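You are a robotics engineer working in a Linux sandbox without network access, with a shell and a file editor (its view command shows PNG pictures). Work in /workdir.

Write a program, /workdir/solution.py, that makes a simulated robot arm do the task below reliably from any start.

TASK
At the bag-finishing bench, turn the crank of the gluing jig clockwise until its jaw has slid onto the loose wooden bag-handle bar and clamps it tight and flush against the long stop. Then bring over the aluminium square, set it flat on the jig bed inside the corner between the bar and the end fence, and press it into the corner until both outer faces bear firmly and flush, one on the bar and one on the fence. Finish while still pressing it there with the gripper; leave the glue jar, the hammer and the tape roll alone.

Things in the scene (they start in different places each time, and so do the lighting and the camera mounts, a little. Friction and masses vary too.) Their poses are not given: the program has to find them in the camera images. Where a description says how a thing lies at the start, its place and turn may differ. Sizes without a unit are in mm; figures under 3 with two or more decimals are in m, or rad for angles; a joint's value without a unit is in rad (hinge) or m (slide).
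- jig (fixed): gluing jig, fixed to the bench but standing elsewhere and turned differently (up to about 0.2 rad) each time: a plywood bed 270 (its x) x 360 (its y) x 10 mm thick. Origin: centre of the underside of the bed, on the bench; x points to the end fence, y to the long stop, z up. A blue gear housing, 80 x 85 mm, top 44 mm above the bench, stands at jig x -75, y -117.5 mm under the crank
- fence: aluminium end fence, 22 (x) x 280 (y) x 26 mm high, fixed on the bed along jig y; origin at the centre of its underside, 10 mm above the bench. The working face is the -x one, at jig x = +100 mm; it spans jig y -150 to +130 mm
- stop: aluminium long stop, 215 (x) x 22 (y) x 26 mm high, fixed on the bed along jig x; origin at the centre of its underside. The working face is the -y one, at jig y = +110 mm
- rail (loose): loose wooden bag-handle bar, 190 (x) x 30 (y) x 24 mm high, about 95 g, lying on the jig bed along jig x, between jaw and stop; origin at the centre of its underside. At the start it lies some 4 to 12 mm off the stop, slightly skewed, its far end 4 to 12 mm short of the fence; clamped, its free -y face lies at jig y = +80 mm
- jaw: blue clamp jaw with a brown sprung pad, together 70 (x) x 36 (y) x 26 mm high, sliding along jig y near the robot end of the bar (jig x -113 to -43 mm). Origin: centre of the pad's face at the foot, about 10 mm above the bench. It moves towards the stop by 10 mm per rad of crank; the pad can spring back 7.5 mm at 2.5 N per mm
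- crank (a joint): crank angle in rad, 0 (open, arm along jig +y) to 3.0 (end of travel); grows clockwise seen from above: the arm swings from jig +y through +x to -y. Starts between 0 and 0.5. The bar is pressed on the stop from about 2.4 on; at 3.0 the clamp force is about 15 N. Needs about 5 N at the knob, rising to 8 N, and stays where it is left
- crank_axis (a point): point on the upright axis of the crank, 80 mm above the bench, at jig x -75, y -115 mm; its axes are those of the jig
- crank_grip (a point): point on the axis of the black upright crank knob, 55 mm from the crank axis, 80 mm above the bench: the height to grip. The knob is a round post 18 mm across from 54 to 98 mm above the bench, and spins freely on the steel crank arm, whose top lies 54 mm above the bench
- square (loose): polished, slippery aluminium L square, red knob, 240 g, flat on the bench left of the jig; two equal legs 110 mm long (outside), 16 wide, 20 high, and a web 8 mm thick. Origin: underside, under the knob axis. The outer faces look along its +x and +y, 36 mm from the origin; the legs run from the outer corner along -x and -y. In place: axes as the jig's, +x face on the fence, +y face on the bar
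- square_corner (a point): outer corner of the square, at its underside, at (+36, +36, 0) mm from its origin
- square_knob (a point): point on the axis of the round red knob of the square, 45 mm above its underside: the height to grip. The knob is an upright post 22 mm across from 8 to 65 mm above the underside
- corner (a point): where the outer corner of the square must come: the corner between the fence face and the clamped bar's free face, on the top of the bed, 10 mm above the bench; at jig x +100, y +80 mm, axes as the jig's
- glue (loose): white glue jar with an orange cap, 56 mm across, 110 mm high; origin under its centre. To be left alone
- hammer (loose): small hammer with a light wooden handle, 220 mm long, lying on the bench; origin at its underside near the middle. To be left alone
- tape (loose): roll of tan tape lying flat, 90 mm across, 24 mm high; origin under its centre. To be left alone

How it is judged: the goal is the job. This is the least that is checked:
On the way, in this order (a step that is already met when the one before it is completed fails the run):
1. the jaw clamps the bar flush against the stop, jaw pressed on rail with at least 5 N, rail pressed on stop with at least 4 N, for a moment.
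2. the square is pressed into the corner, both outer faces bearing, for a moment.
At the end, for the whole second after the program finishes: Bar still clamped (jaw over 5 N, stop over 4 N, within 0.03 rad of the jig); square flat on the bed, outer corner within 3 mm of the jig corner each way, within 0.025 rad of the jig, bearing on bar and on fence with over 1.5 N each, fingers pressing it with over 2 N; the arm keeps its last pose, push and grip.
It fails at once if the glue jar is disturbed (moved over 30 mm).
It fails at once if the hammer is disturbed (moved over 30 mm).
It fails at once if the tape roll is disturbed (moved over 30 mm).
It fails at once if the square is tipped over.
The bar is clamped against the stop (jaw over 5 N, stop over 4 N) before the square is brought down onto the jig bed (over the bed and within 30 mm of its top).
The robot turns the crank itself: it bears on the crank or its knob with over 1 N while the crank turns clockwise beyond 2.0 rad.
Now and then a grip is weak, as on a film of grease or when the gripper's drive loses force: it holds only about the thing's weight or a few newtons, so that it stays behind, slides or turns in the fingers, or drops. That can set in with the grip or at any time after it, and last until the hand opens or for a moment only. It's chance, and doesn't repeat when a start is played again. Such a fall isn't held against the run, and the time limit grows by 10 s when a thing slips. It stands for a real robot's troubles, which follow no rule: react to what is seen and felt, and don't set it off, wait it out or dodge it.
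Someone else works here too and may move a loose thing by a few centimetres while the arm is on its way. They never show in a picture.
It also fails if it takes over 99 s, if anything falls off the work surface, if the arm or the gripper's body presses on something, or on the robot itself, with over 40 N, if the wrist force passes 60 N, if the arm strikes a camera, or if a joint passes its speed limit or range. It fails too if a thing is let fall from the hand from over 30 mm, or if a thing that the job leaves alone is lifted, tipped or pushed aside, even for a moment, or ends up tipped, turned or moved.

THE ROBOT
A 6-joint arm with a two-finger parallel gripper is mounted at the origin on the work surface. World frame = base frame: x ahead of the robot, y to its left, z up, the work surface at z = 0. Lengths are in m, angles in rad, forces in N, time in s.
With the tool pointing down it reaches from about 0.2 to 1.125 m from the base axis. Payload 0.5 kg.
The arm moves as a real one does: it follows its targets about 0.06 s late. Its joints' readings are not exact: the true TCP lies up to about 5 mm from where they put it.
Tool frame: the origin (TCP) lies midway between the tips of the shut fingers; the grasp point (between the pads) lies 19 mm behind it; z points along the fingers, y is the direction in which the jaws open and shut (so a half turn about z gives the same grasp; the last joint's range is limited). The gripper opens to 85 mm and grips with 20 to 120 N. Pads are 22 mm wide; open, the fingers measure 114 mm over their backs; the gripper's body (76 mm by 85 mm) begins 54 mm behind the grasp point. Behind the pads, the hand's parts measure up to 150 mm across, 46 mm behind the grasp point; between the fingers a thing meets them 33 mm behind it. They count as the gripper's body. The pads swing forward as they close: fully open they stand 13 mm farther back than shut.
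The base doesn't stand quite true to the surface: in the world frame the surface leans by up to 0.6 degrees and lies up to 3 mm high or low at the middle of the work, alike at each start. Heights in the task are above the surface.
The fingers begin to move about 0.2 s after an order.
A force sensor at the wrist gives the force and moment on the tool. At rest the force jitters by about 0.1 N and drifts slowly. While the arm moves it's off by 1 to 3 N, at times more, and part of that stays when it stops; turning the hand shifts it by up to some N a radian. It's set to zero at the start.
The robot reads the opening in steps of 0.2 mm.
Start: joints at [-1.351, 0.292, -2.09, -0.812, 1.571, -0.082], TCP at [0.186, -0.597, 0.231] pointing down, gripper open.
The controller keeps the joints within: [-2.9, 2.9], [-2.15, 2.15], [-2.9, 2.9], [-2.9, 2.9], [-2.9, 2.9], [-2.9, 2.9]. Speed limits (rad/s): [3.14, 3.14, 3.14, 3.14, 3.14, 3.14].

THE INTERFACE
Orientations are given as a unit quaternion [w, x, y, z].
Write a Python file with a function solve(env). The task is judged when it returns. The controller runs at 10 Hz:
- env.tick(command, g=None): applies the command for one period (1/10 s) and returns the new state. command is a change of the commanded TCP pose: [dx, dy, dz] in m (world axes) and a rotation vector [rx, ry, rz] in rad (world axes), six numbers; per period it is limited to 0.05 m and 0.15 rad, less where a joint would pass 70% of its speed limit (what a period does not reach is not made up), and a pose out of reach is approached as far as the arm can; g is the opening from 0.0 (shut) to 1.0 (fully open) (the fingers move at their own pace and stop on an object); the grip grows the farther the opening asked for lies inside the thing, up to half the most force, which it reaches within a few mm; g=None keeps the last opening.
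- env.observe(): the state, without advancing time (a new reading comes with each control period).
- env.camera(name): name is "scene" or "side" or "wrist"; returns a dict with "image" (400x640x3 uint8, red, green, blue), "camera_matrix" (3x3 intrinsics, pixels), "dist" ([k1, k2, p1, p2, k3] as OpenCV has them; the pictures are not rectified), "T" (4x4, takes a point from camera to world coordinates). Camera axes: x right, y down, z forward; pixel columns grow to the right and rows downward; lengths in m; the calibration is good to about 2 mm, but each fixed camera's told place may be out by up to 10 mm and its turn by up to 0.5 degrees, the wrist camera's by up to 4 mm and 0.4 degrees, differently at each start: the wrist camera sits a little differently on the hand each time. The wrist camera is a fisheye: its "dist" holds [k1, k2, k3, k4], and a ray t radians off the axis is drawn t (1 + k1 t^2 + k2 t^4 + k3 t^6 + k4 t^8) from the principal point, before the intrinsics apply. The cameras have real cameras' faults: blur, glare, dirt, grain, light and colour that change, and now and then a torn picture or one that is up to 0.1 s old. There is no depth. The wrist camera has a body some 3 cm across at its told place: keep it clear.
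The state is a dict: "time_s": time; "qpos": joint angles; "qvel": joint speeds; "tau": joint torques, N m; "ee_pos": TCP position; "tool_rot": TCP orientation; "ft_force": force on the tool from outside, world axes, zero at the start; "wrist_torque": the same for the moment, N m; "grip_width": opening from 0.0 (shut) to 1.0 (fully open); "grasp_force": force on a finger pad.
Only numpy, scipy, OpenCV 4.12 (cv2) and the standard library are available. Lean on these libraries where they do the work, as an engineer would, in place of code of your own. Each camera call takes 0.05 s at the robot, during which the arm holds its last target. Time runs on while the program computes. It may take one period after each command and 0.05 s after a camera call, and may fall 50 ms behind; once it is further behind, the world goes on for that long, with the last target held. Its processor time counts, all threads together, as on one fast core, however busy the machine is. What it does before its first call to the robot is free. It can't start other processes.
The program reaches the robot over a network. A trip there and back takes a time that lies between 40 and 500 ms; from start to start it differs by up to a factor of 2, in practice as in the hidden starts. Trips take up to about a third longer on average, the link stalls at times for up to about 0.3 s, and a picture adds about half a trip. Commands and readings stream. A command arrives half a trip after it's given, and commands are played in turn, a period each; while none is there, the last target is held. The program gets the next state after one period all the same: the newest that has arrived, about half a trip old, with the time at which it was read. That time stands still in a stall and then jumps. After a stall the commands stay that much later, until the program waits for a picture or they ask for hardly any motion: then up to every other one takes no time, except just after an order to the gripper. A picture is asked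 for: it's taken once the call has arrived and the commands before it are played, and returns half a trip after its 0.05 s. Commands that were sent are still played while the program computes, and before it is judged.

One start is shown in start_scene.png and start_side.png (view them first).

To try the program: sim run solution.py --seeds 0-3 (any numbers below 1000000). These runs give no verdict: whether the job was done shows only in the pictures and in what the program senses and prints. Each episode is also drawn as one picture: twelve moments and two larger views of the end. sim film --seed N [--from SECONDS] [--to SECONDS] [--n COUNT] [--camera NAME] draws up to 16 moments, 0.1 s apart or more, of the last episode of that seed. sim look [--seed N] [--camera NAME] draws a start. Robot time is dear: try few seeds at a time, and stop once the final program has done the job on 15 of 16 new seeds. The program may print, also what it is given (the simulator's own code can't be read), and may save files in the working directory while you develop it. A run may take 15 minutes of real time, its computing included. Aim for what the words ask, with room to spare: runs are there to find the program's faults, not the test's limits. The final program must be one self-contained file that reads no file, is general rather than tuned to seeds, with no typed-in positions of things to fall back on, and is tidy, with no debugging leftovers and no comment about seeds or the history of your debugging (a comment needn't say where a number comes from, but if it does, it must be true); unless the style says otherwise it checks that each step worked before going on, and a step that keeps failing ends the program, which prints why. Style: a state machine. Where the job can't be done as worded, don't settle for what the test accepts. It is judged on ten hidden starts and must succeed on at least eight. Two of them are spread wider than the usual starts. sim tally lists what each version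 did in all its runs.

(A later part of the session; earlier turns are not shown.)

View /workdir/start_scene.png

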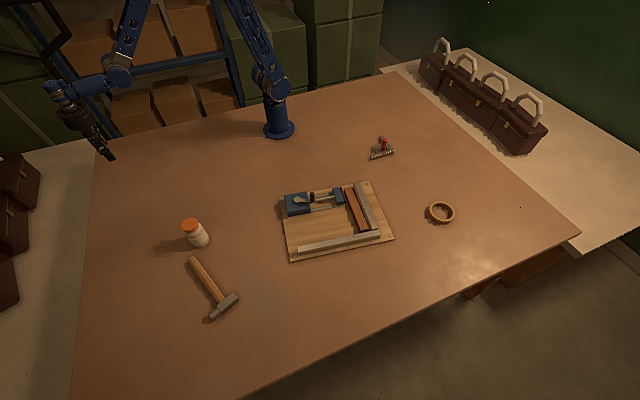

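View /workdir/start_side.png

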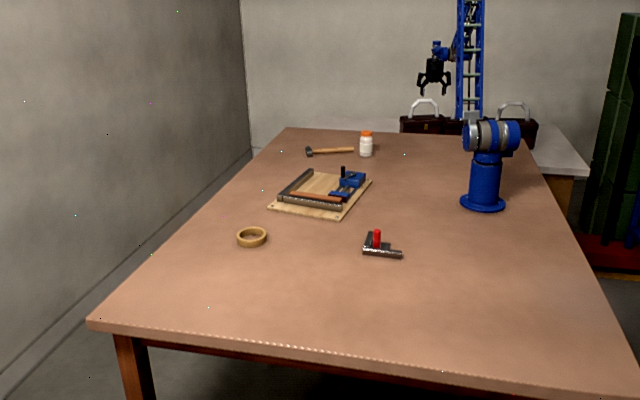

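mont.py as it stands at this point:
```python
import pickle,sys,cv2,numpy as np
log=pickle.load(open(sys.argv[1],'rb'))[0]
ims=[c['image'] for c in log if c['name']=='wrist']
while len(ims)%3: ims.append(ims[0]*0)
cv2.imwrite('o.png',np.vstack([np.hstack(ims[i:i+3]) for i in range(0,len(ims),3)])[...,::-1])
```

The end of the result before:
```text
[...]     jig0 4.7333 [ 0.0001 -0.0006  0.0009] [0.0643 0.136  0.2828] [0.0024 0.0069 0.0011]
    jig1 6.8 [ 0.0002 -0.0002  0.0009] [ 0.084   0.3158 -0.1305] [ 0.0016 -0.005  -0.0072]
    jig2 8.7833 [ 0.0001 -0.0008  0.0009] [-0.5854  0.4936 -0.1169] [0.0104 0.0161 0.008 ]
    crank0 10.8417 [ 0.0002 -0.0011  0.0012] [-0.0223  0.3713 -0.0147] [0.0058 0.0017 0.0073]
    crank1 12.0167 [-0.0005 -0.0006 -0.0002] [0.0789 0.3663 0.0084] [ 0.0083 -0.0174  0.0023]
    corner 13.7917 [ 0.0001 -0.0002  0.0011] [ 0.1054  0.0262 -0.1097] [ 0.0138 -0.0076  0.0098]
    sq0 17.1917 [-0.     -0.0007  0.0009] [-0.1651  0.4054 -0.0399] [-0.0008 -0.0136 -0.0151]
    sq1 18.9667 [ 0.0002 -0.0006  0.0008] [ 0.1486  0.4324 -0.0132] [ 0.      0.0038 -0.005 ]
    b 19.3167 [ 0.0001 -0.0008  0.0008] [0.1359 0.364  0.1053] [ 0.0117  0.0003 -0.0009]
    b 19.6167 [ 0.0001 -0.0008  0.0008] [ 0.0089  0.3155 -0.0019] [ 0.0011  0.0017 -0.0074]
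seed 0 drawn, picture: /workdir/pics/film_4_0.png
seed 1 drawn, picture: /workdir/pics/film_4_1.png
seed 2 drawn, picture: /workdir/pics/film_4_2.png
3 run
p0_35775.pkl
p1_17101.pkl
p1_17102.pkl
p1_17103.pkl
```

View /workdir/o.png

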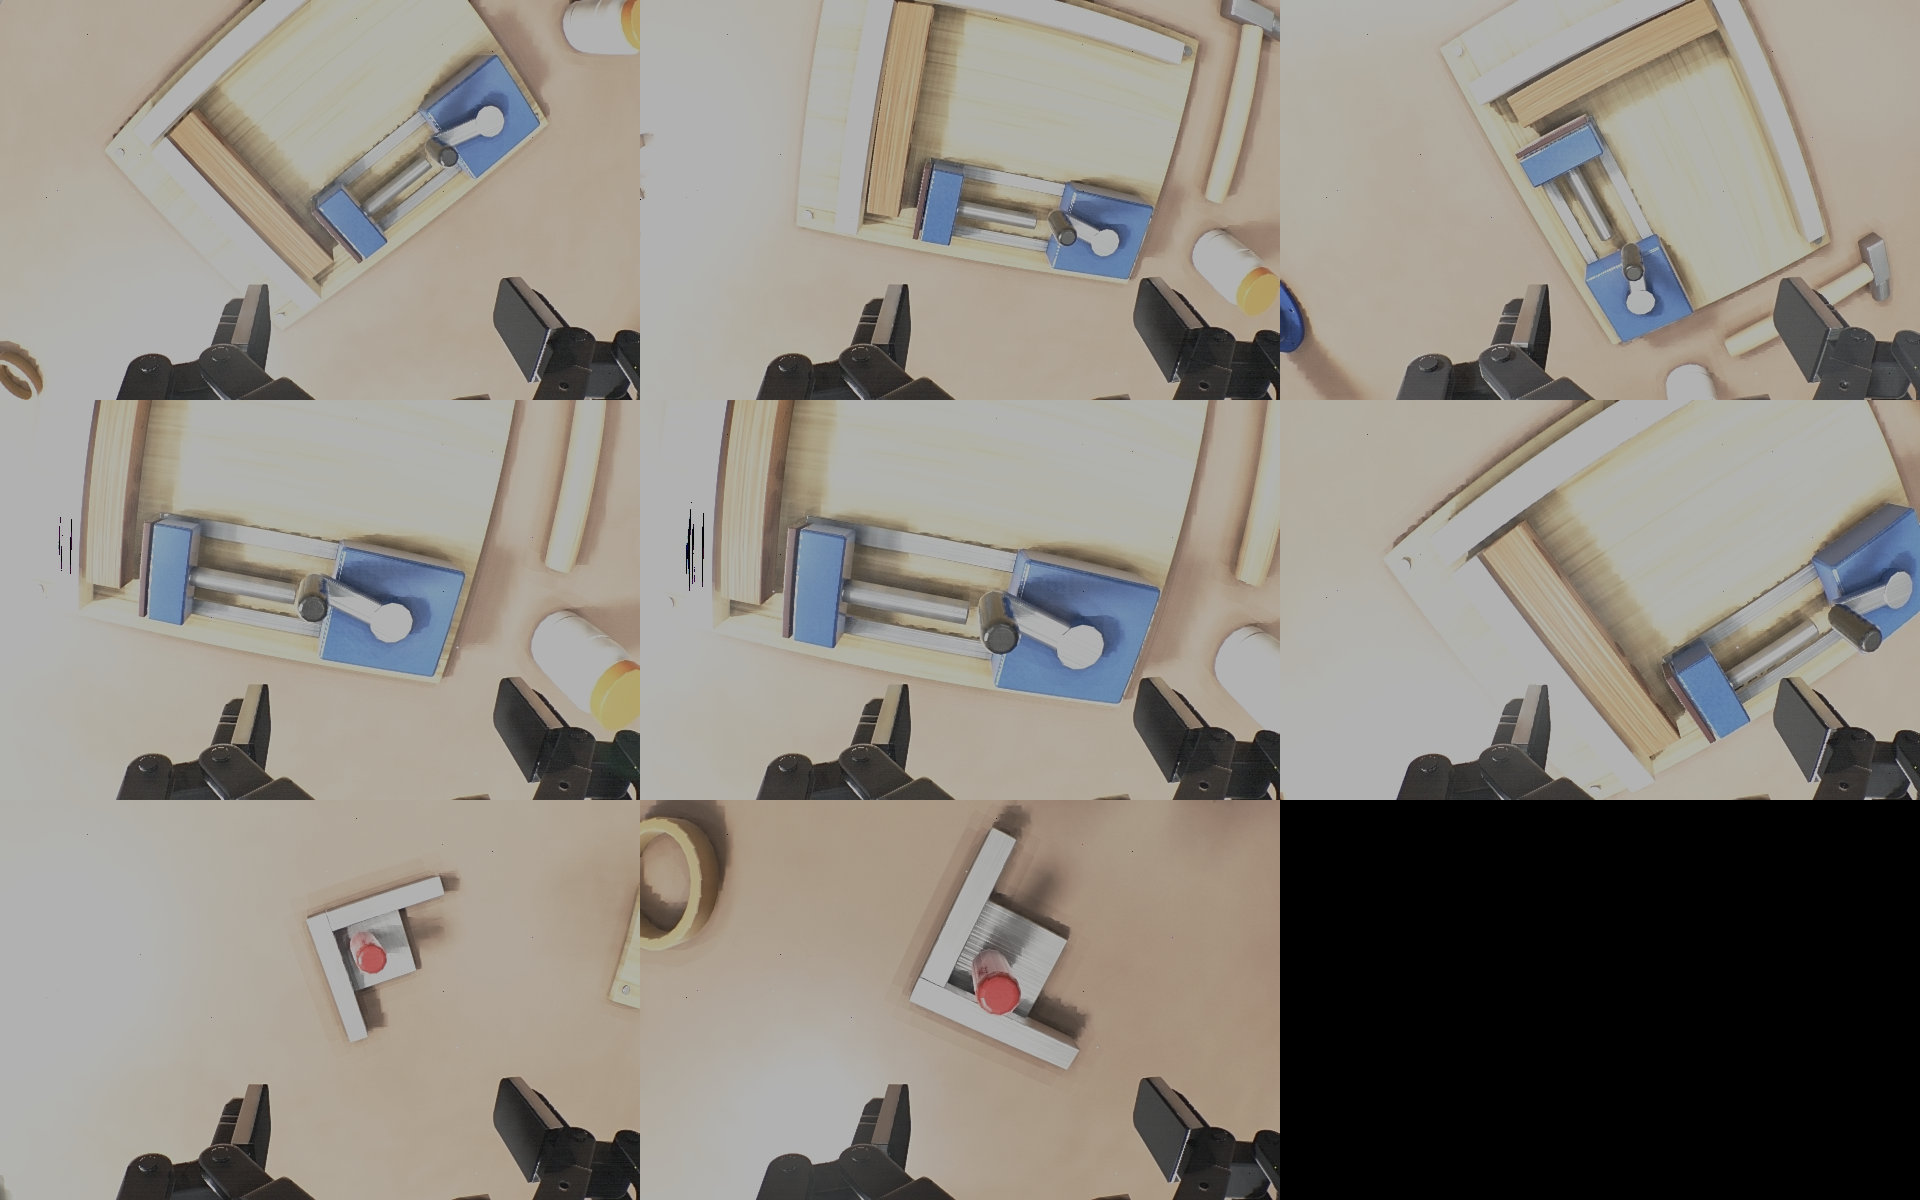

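```bash
cd /workdir; python3 mont.py data/p1_17102.pkl; cp o.png o1.png; python3 mont.py data/p1_17103.pkl
```

View /workdir/o1.png

View /workdir/o.png

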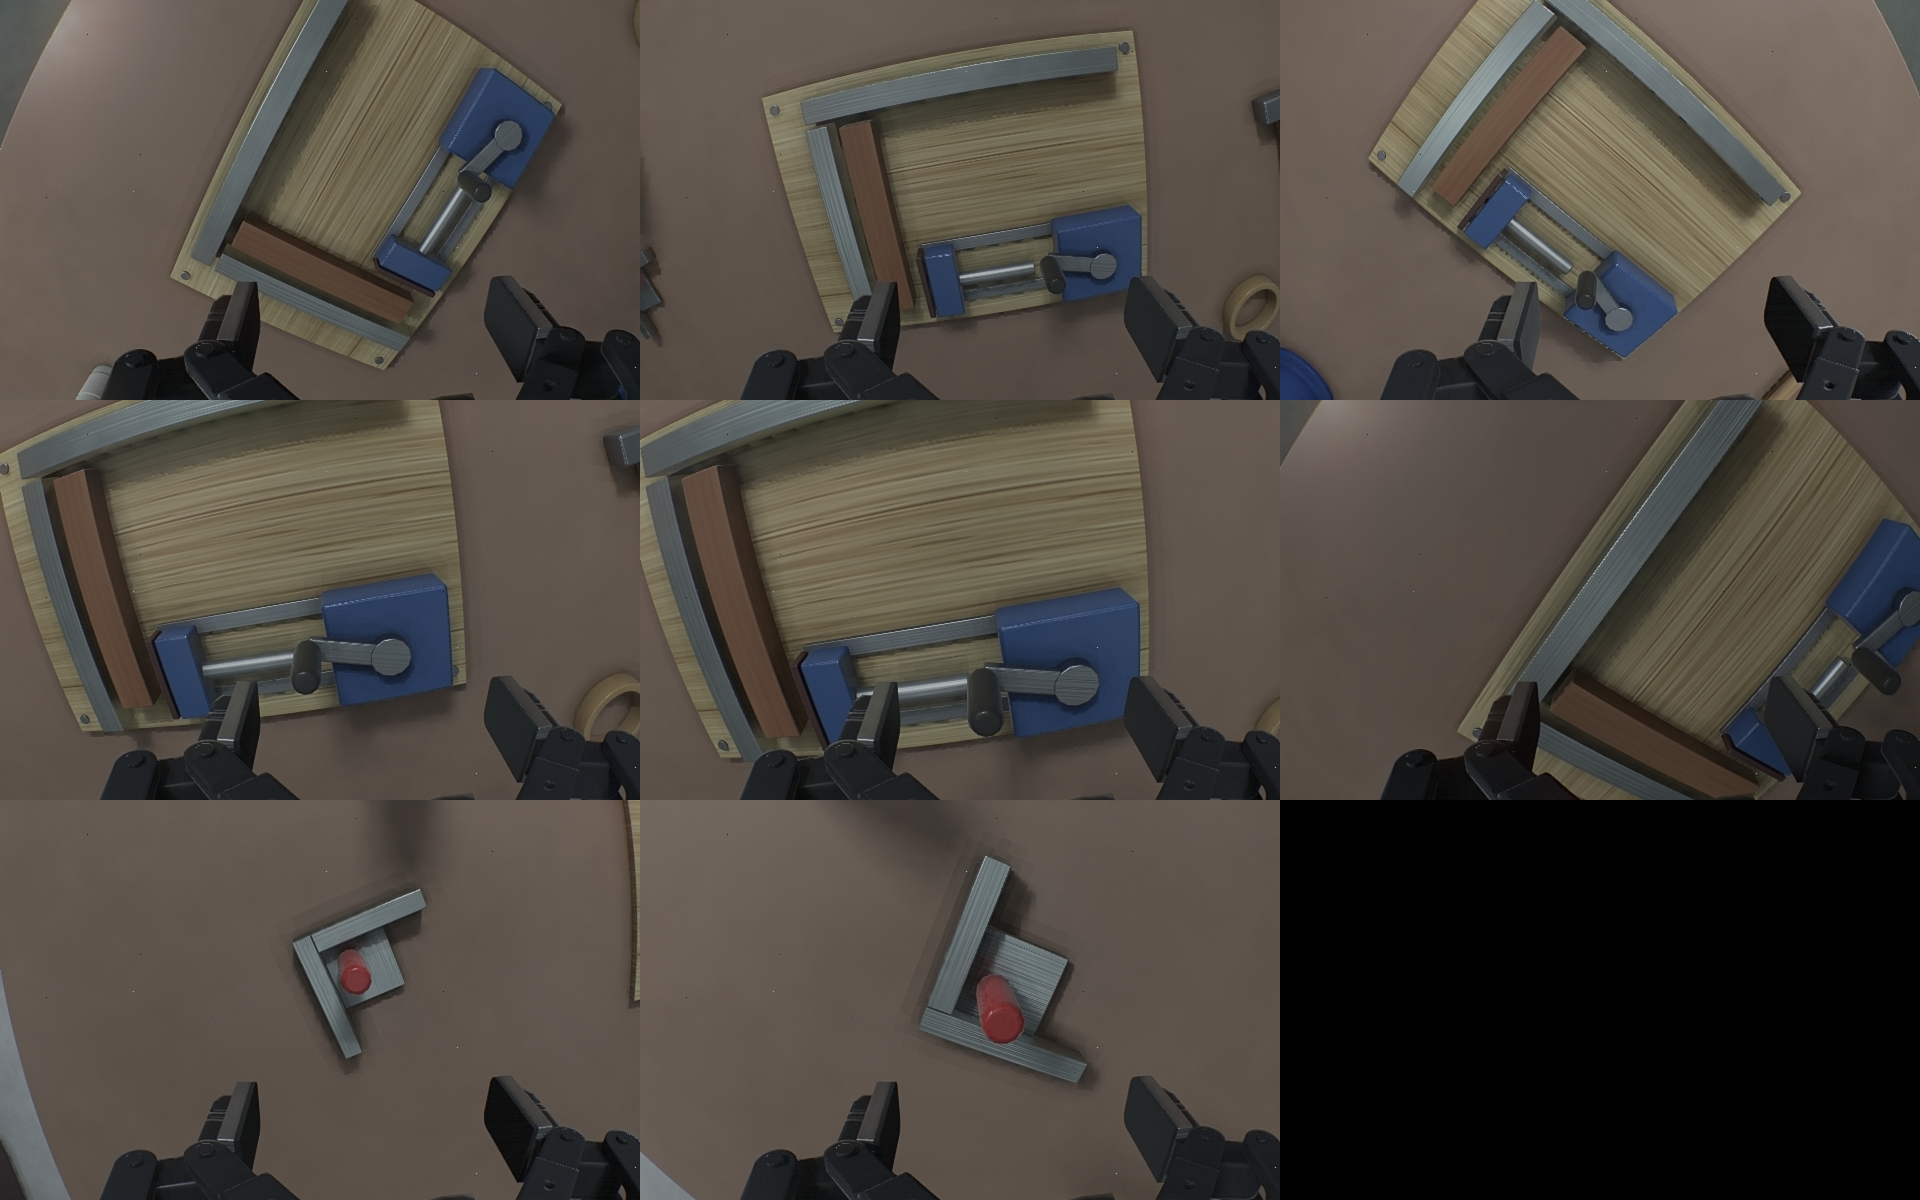

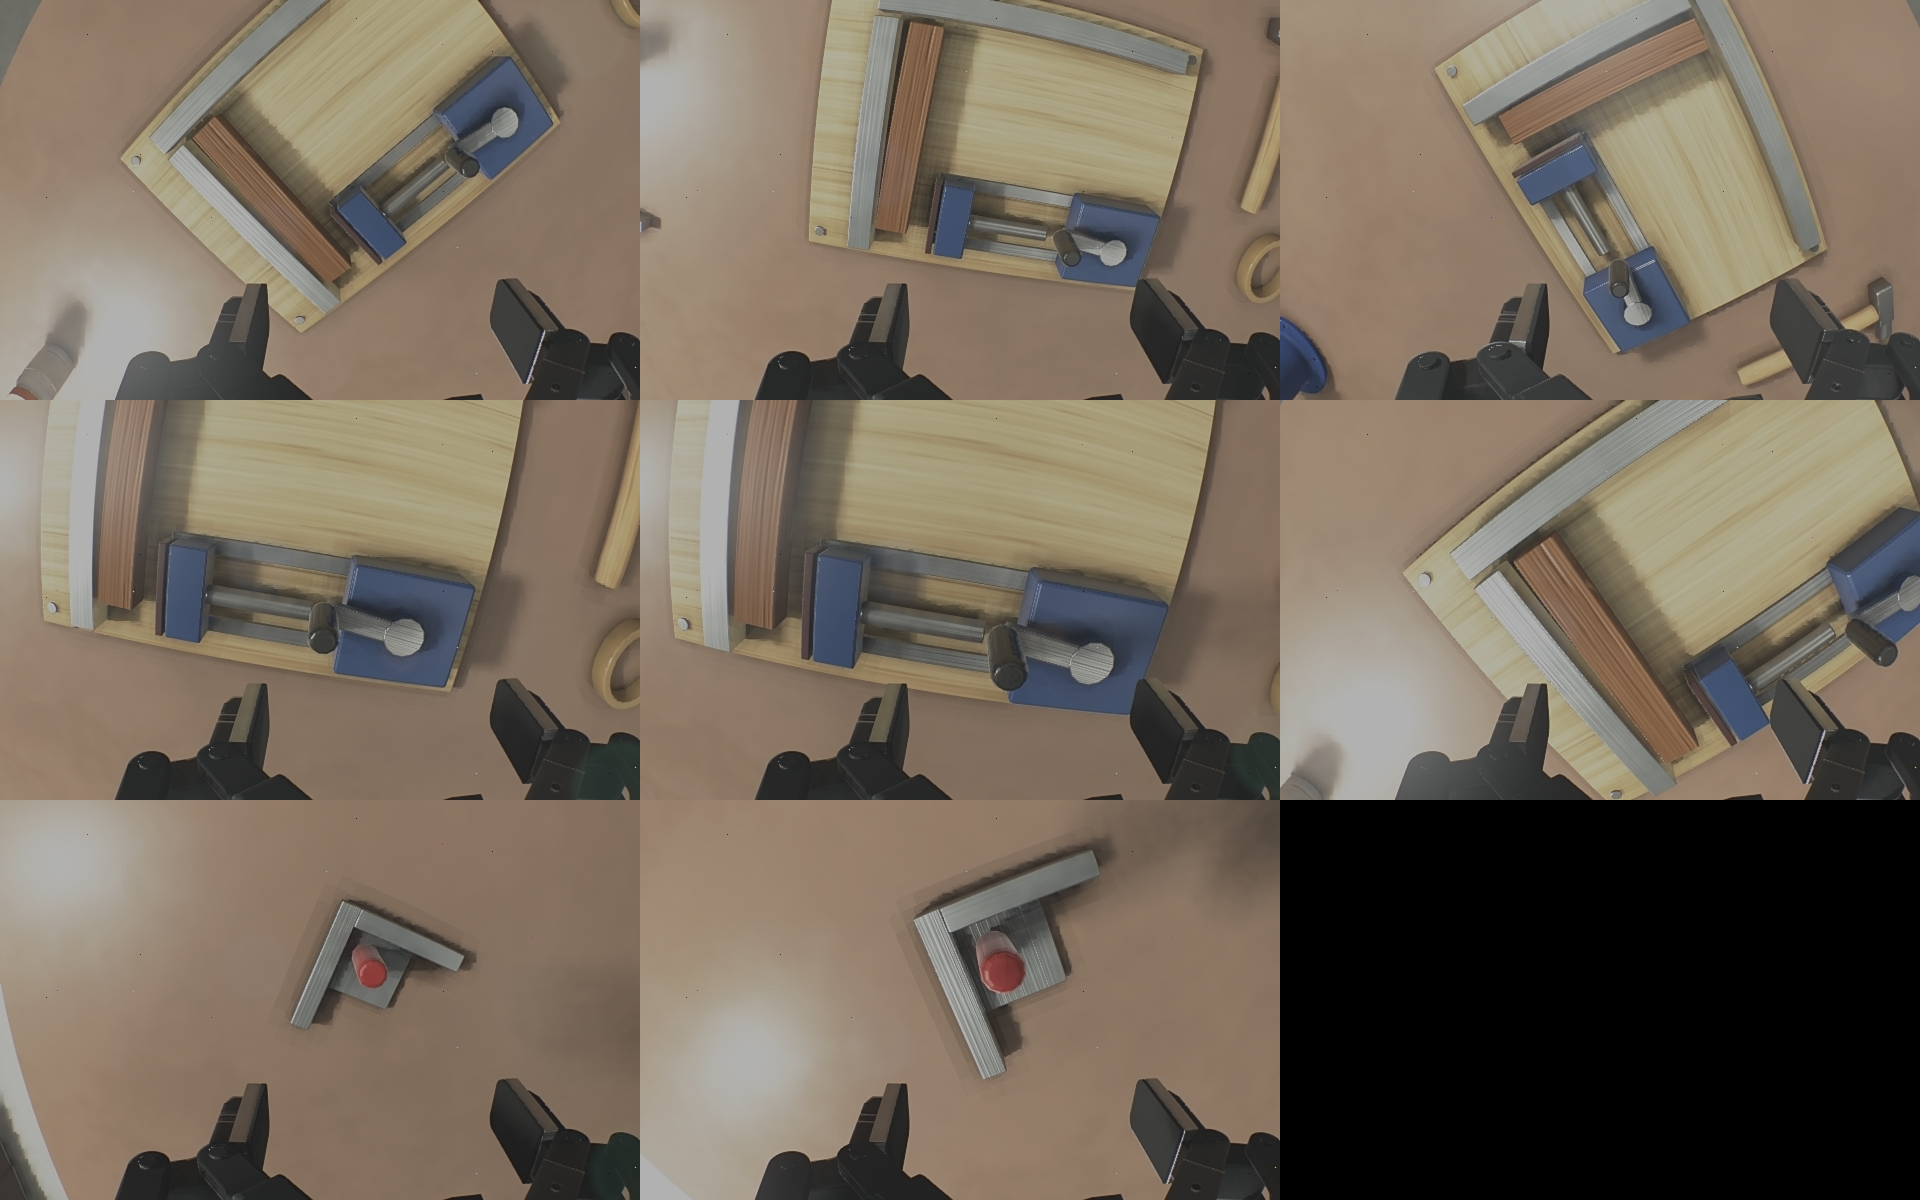

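```bash
cd /workdir; cat > vis.py <<'E'
import cv2
import numpy as np
from scipy.optimize import least_squares
from scipy.spatial.transform import Rotation

MM = 1e-3
UP = np.array([0.0, 0.0, 1.0])


# ------------------------------------------------------------------ geometry

def pose(position=(0, 0, 0), rotvec=(0, 0, 0)):
    T = np.eye(4)
    T[:3, :3] = Rotation.from_rotvec(rotvec).as_matrix()
    T[:3, 3] = position
    return T


def apply(T, points):
    return np.asarray(points) @ T[:3, :3].T + T[:3, 3]


def yaw_of(T):
    return np.arctan2(T[1, 0], T[0, 0])


def wrap(angle):
    return (angle + np.pi) % (2 * np.pi) - np.pi


def unit(v):
    return v / np.maximum(np.linalg.norm(v, axis=-1, keepdims=True), 1e-12)


def tool_pose(state):
    return pose(state["ee_pos"], Rotation.from_quat(state["tool_rot"], scalar_first=True).as_rotvec())


# -------------------------------------------------------- shapes of the things

def box(x0, x1, y0, y1, z0, z1):
    """Lowest and highest corner, in m, of a box given in mm."""
    return np.array([[x0, y0, z0], [x1, y1, z1]]) * MM


def outline(corners, z, step):
    """Points and tangents along a level polyline; everything is given in mm."""
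    rows = []
    corners = np.c_[corners, np.full(len(corners), z)]
    for a, b in zip(corners, corners[1:]):
        n = max(int(np.linalg.norm(b - a) / step), 1)
        rows += [np.r_[(a + (b - a) * (i + 0.5) / n) * MM, unit(b - a)] for i in range(n)]
    return np.array(rows)


def top_edges(solid, step):
    (x0, y0, _), (x1, y1, z) = solid / MM
    return outline([(x0, y0), (x1, y0), (x1, y1), (x0, y1), (x0, y0)], z, step)


def rim(centre, radius, count=16):
    a = np.linspace(0, 2 * np.pi, count, endpoint=False)
    out = np.c_[np.cos(a), np.sin(a), 0 * a]
    return np.c_[centre + radius * out, np.cross(UP, out)]


BED = box(-135, 135, -180, 180, 0, 10)
FENCE = box(100, 122, -150, 130, 10, 36)
STOP = box(-120, 95, 110, 132, 10, 36)
HOUSING = box(-115, -35, -160, -75, 10, 44)
JIG_SOLIDS = [BED, FENCE, STOP, HOUSING]
JIG_EDGES = np.vstack([top_edges(s, 12) for s in JIG_SOLIDS])
CRANK_AXIS = np.array([-75, -115, 0]) * MM
CRANK_RADIUS = 55 * MM

SQUARE_SOLIDS = [box(20, 36, -74, 36, 0, 20), box(-74, 36, 20, 36, 0, 20), box(-9, 9, -9, 9, 8, 64)]
SQUARE_EDGES = np.vstack([
    outline([(36, 36), (-74, 36), (-74, 20), (20, 20), (20, -74), (36, -74), (36, 36)], 20, 6),
    rim(65 * MM * UP, 10.5 * MM)])


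def crank_knob(angle, height):
    """Point on the axis of the crank's knob, in the jig's frame."""
    return CRANK_AXIS + np.array([CRANK_RADIUS * np.sin(angle), CRANK_RADIUS * np.cos(angle), height])


# -------------------------------------------------------------------- vision

class Picture:
    """One camera image with its calibration and the hand's pose at the time."""

    def __init__(self, frame, fisheye, tool=None):
        self.rgb = cv2.medianBlur(frame["image"], 3).astype(np.float32)
        self.K, self.dist, self.T = frame["camera_matrix"], frame["dist"], frame["T"]
        self.fisheye, self.tool = fisheye, tool
        r, g, b = np.moveaxis(np.log(frame["image"].astype(np.float32) + 12), -1, 0)
        # Colour differences weigh more than brightness, which shadows and grain disturb.
        self.tones = cv2.GaussianBlur(np.dstack([(r + g + b) / 3, 3 * (r - g), 2 * (g - b)]), (0, 0), 0.7)

    def project(self, points, mount=np.eye(4)):
        p = apply(np.linalg.inv(self.T @ mount), points).reshape(-1, 3)
        if self.fisheye:
            rays = p[:, None, :2] / np.maximum(p[:, None, 2:], 1e-3)
            uv = cv2.fisheye.distortPoints(rays, self.K, self.dist)
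        else:
            uv = cv2.projectPoints(p, np.zeros(3), np.zeros(3), self.K, self.dist)[0]
        return uv.reshape(*np.shape(points)[:-1], 2)

    def top_view(self, image, xs, ys, z, mount=np.eye(4)):
        """The image laid onto a level plane: rows run along x and columns along y."""
        grid = np.stack(np.meshgrid(xs, ys, [z], indexing="ij"), -1)[:, :, 0]
        return sample(image, self.project(grid, mount))

    def clear(self, uv):
        """Which pixels lie in the image, away from the wrist camera's view of the fingers."""
        u, v = uv[..., 0], uv[..., 1]
        inside = (u > 6) & (u < 633) & (v > 6) & (v < 393)
        return inside & (v < 265) | inside & (u > 290) & (u < 465) & (v < 365) if self.fisheye else inside


def sample(image, uv):
    return cv2.remap(image, uv.astype(np.float32), None, cv2.INTER_LINEAR, borderMode=cv2.BORDER_REPLICATE)


def hidden(points, eye, solids):
    """Which points have one of the boxes between them and the eye."""
    ray = eye - points
    ray[np.abs(ray) < 1e-9] = 1e-9
    result = np.zeros(len(points), bool)
    for low, high in solids:
        a, b = (low + 0.3 * MM - points) / ray, (high - 0.3 * MM - points) / ray
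        enter, leave = np.minimum(a, b).max(1), np.maximum(a, b).min(1)
        result |= (enter < leave) & (leave > 0)
    return result


def search(picture, edges, centre, reach, yaws, cell, mount=np.eye(4)):
    """Level pose near centre at which the model's edges lie best on edges of the picture."""
    shifts = int(reach / cell)
    size = int(np.linalg.norm(edges[:, :2], axis=1).max() / cell) + 2
    span = np.arange(-shifts - size, shifts + size + 1) * cell
    scores = np.zeros((len(yaws), 2 * shifts + 1, 2 * shifts + 1), np.float32)
    for z in np.unique(edges[:, 2]):
        top = picture.top_view(picture.tones, centre[0] + span, centre[1] + span, centre[2] + z, mount)
        top = cv2.GaussianBlur(top, (0, 0), 1.0)
        gx, gy = np.gradient(top, axis=(0, 1))
        xx, yy, xy = (gx * gx).sum(-1), (gy * gy).sum(-1), (gx * gy).sum(-1)
        norm = xx + yy + 0.03 ** 2
        along, across = [np.lib.stride_tricks.sliding_window_view(m / norm, scores.shape[1:])
                         for m in (yy - xx, -2 * xy)]
        level = edges[edges[:, 2] == z]
        for score, yaw in zip(scores, yaws):
            i, j, _ = (np.rint(apply(pose(rotvec=yaw * UP), level[:, :3]) / cell).astype(int) + size).T
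            twice = 2 * (yaw + np.arctan2(level[:, 4], level[:, 3])).astype(np.float32)
            score += np.tensordot(np.cos(twice), along[i, j], 1) + np.tensordot(np.sin(twice), across[i, j], 1)
    k, i, j = np.unravel_index(scores.argmax(), scores.shape)
    return pose(centre + np.array([i - shifts, j - shifts, 0]) * cell, yaws[k] * UP), scores.max() / len(edges)


def match_edges(picture, edges, solids, T, mount, reach):
    """For each visible model point, the image edge that crosses its normal within reach pixels."""
    eye = apply(np.linalg.inv(T), (picture.T @ mount)[:3, 3])
    uv = picture.project(apply(T, edges[:, :3]), mount)
    keep = picture.clear(uv) & ~hidden(edges[:, :3], eye, solids)
    edges, uv = edges[keep], uv[keep]
    if not len(edges):
        return np.zeros((0, 3)), uv, uv, 0
    tangent = unit(picture.project(apply(T, edges[:, :3] + MM * edges[:, 3:]), mount) - uv)
    normal = tangent[:, ::-1] * [1, -1]
    steps = np.arange(-reach - 1, reach + 1.1, 0.5)
    line = uv[:, None] + steps[:, None] * normal[:, None]
    profile = np.mean([sample(picture.tones, line + s * tangent[:, None]) for s in range(-3, 4)], 0)
    strength = np.linalg.norm(profile[:, 2:] - profile[:, :-2], axis=-1)
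    steps = steps[1:-1]
    left, mid, right = strength[:, :-2], strength[:, 1:-1], strength[:, 2:]
    peaks = mid * ((mid >= left) & (mid > right)) * np.exp(-0.5 * (steps[1:-1] / (0.6 * reach)) ** 2)
    at = np.arange(len(uv)), peaks.argmax(1)
    bend = np.minimum(left[at] - 2 * mid[at] + right[at], -1e-6)
    offset = steps[1:-1][at[1]] + 0.25 * (left[at] - right[at]) / bend
    found = peaks[at] > 0.02
    return edges[found, :3], (uv + offset[:, None] * normal)[found], normal[found], len(edges)


def fit(pictures, edges, solids, place, spread, reaches=(6, 4, 3, 2)):
    """Fit a model's edges to the pictures.

    place(x) gives the model's pose and the camera's mount correction for the parameters x, which are
    expected within spread of zero. Returns x and the share of the visible edge points that agree.
    """
    x = np.zeros(len(spread))
    for reach in reaches:
        matches = [match_edges(p, edges, solids, *place(x), reach) for p in pictures]

        def errors(x):
            T, mount = place(x)
            return np.concatenate([np.zeros(0)] + [
                ((p.project(apply(T, points), mount) - uv) * normal).sum(1)
                for p, (points, uv, normal, _) in zip(pictures, matches) if len(points)])

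        x = least_squares(lambda x: np.r_[errors(x), 0.5 * x / spread], x, x_scale=spread, loss="cauchy",
                          f_scale=reach / 4, max_nfev=6).x
    return x, (np.abs(errors(x)) < 1).sum() / max(sum(m[3] for m in matches), 20)
E
cat > t1.py <<'E'
import pickle,glob,time
from vis import *
np.set_printoptions(precision=2,suppress=True,linewidth=150)
def draw(p,edges,T,M,sc=2,im=None):
    if im is None: im=cv2.resize(p.raw,None,fx=sc,fy=sc,interpolation=cv2.INTER_CUBIC)
    for u in (p.project(apply(T,edges[:,:3]),M)+.5)*sc-.5: cv2.circle(im,tuple(int(a*16) for a in u),16,(0,255,0),-1,cv2.LINE_AA,4)
    return im
ims=[]
for f in sorted(glob.glob('data/p1*')):
    log=pickle.load(open(f,'rb'))[0]; P={}
    for c in log:
        p=Picture(c,c['name']=='wrist',tool_pose(c['s'])); p.raw=c['image']; P[c['tag'] if c['name']=='wrist' else c['name']+c['tag']]=p
    t=time.process_time()
    J0=P['jig1'].tool[:3,3]*[1,1,0]
    for n in ('scenea','sidea'):
        T,s=search(P[n],JIG_EDGES,J0,0.05,np.arange(-.4,.41,.025),0.003); print(n,T[:3,3]*1e3,yaw_of(T),s)
    T,s=search(P['jig1'],JIG_EDGES,J0,0.05,np.arange(-.4,.41,.02),0.0025); print(T[:3,3]*1e3,yaw_of(T),s,time.process_time()-t)
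    sp=np.r_[[.01]*3,[.01]*2,.03,[.003]*3,[.005]*3]
    place=lambda x:(T@pose(x[:3],x[3:6]),pose(x[6:9],x[9:]))
    x,q=fit([P['jig%d'%i] for i in range(3)],JIG_EDGES,JIG_SOLIDS,place,sp,(10,6,4,3,2)); print(x*1e3,q,time.process_time()-t)
    J,M=place(x); print('J',J[:3,3]*1e3,Rotation.from_matrix(J[:3,:3]).as_rotvec()*1e3)
    print('told mount',(np.linalg.inv(P['jig1'].tool)@P['jig1'].T)[:3,3]*1e3)
    for n in ('jig0','jig1','jig2','crank0','crank1','corner'):
        x,q=fit([P[n]],JIG_EDGES,JIG_SOLIDS,lambda x:(J@pose(x[:3],x[3]*UP),M),np.array([.003,.003,.003,.005])); print(n,x*1e3,q)
    ims.append(draw(P['crank0'],JIG_EDGES,J,M))
    for n in ('sq0','sq1'):
        t=time.process_time()
        Q,s=search(P[n],SQUARE_EDGES,P[n].tool[:3,3]*[1,1,0],0.05,np.arange(-np.pi,np.pi,.04),0.002,M)
        pl=lambda x:(Q@pose(x[:3],x[3]*UP),M)
        x,q=fit([P[n]],SQUARE_EDGES,SQUARE_SOLIDS,pl,np.array([.005,.005,.004,.05])); Q=pl(x)[0]; print(n,s,Q[:3,3]*1e3,yaw_of(Q),q,time.process_time()-t)
    ims.append(draw(P[n],SQUARE_EDGES,Q,M)[:,300:1000])
cv2.imwrite('o.png',np.vstack([np.hstack(ims[i:i+2]) for i in range(0,6,2)])[...,::-1])
E
OMP_NUM_THREADS=1 python3 t1.py
```

View /workdir/o.png

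```text
scenea [ 550.4  -160.67    0.  ] -0.19999999999999984 0.7808693
sidea [ 553.4  -121.67    0.  ] -0.19999999999999984 0.61564285
[ 560.4  -167.17    0.  ] -0.19999999999999984 0.6047951 0.12539151800000004
[  2.76   1.64   4.15   1.21 -14.98   5.18  -1.67  -1.11   0.04   2.66   3.97   1.27] 0.8472803347280334 0.19564893500000002
J [ 563.43 -166.11    4.15] [  -0.3   -15.05 -194.82]
told mount [  79.67  -22.83 -143.11]
jig0 [-0.02  0.04 -0.21  0.24] 0.8867924528301887
jig1 [ 0.1  -0.01  0.24 -0.74] 0.8924050632911392
jig2 [ 0.   -0.03  0.07  0.1 ] 0.7577639751552795
crank0 [-0.48 -1.09 -0.1  -0.1 ] 0.5752212389380531
crank1 [-0.23 -1.19 -0.08  1.41] 0.5050505050505051
corner [-0.04 -0.35 -0.26  0.5 ] 0.8285714285714286
sq0 0.8742382 [514.22 301.61  -1.43] 0.34041077128674635 0.9534883720930233 0.044688638
sq1 0.8830192 [513.7  302.19  -1.67] 0.34104772811224937 0.7349397590361446 0.043637696000000004
scenea [593.22 -26.77   0.  ] 0.17500000000000052 0.8476937
sidea [581.22 -14.77   0.  ] 0.17500000000000052 0.7082277
[589.22 -23.77   0.  ] 0.18000000000000047 0.8103686 0.10413136000000012
[  0.44  -3.13   2.91  -2.76 -14.12  -0.76   3.27  -0.86   0.07   1.97  -0.84  -0.74] 0.9608610567514677 0.1812644
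J [590.22 -26.77   2.91] [ -1.48 -14.33 179.23]
told mount [  79.68  -22.8  -143.13]
jig0 [-0.01  0.08 -0.1   0.28] 1.0
jig1 [ 0.03 -0.03  0.05 -0.52] 0.9704142011834319
jig2 [-0.04  0.01  0.02  0.73] 0.9230769230769231
crank0 [-0.13 -0.65  0.05  0.95] 0.9051724137931034
crank1 [-0.01 -0.87 -0.09  1.74] 0.8314606741573034
corner [-0.04 -0.5  -0.56  0.18] 0.9876543209876543
sq0 0.91597617 [458.21 433.97  -3.27] 0.4191051042046888 1.0 0.04364785700000007
sq1 0.8359175 [458.   434.3   -2.83] 0.41991505914243615 0.8536585365853658 0.04326315700000016
scenea [599.2  -86.73   0.  ] -0.17499999999999982 0.85666597
sidea [611.2  -68.73   0.  ] -0.19999999999999984 0.6355942
[ 599.7  -100.73    0.  ] -0.15999999999999978 0.76345485 0.10337224899999997
[  2.62   3.09   2.17  -1.6  -13.14  -9.13  -0.39  -3.    -0.31  -0.14  -3.08  -1.  ] 0.9437751004016064 0.1742827360000001
J [602.78 -98.1    2.17] [  -2.65  -12.98 -169.12]
told mount [  79.67  -22.8  -143.13]
jig0 [ 0.02  0.06 -0.22  1.53] 0.9386503067484663
jig1 [ 0.03 -0.02  0.15 -1.09] 0.9404761904761905
jig2 [ 0.02 -0.03  0.1  -0.42] 0.9702380952380952
crank0 [ 0.62 -0.82  0.38  0.43] 0.8260869565217391
crank1 [ 0.65 -0.88  0.32  1.01] 0.8571428571428571
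corner [ 0.12 -0.23 -0.25  2.48] 0.8476190476190476
sq0 0.91294914 [512.91 414.79  -3.35] -0.3950080115739542 0.9418604651162791 0.04404142700000002
sq1 0.92797166 [529.3  406.29  -3.92] -0.39232106365139535 0.8488372093023255 0.04741957799999996
```

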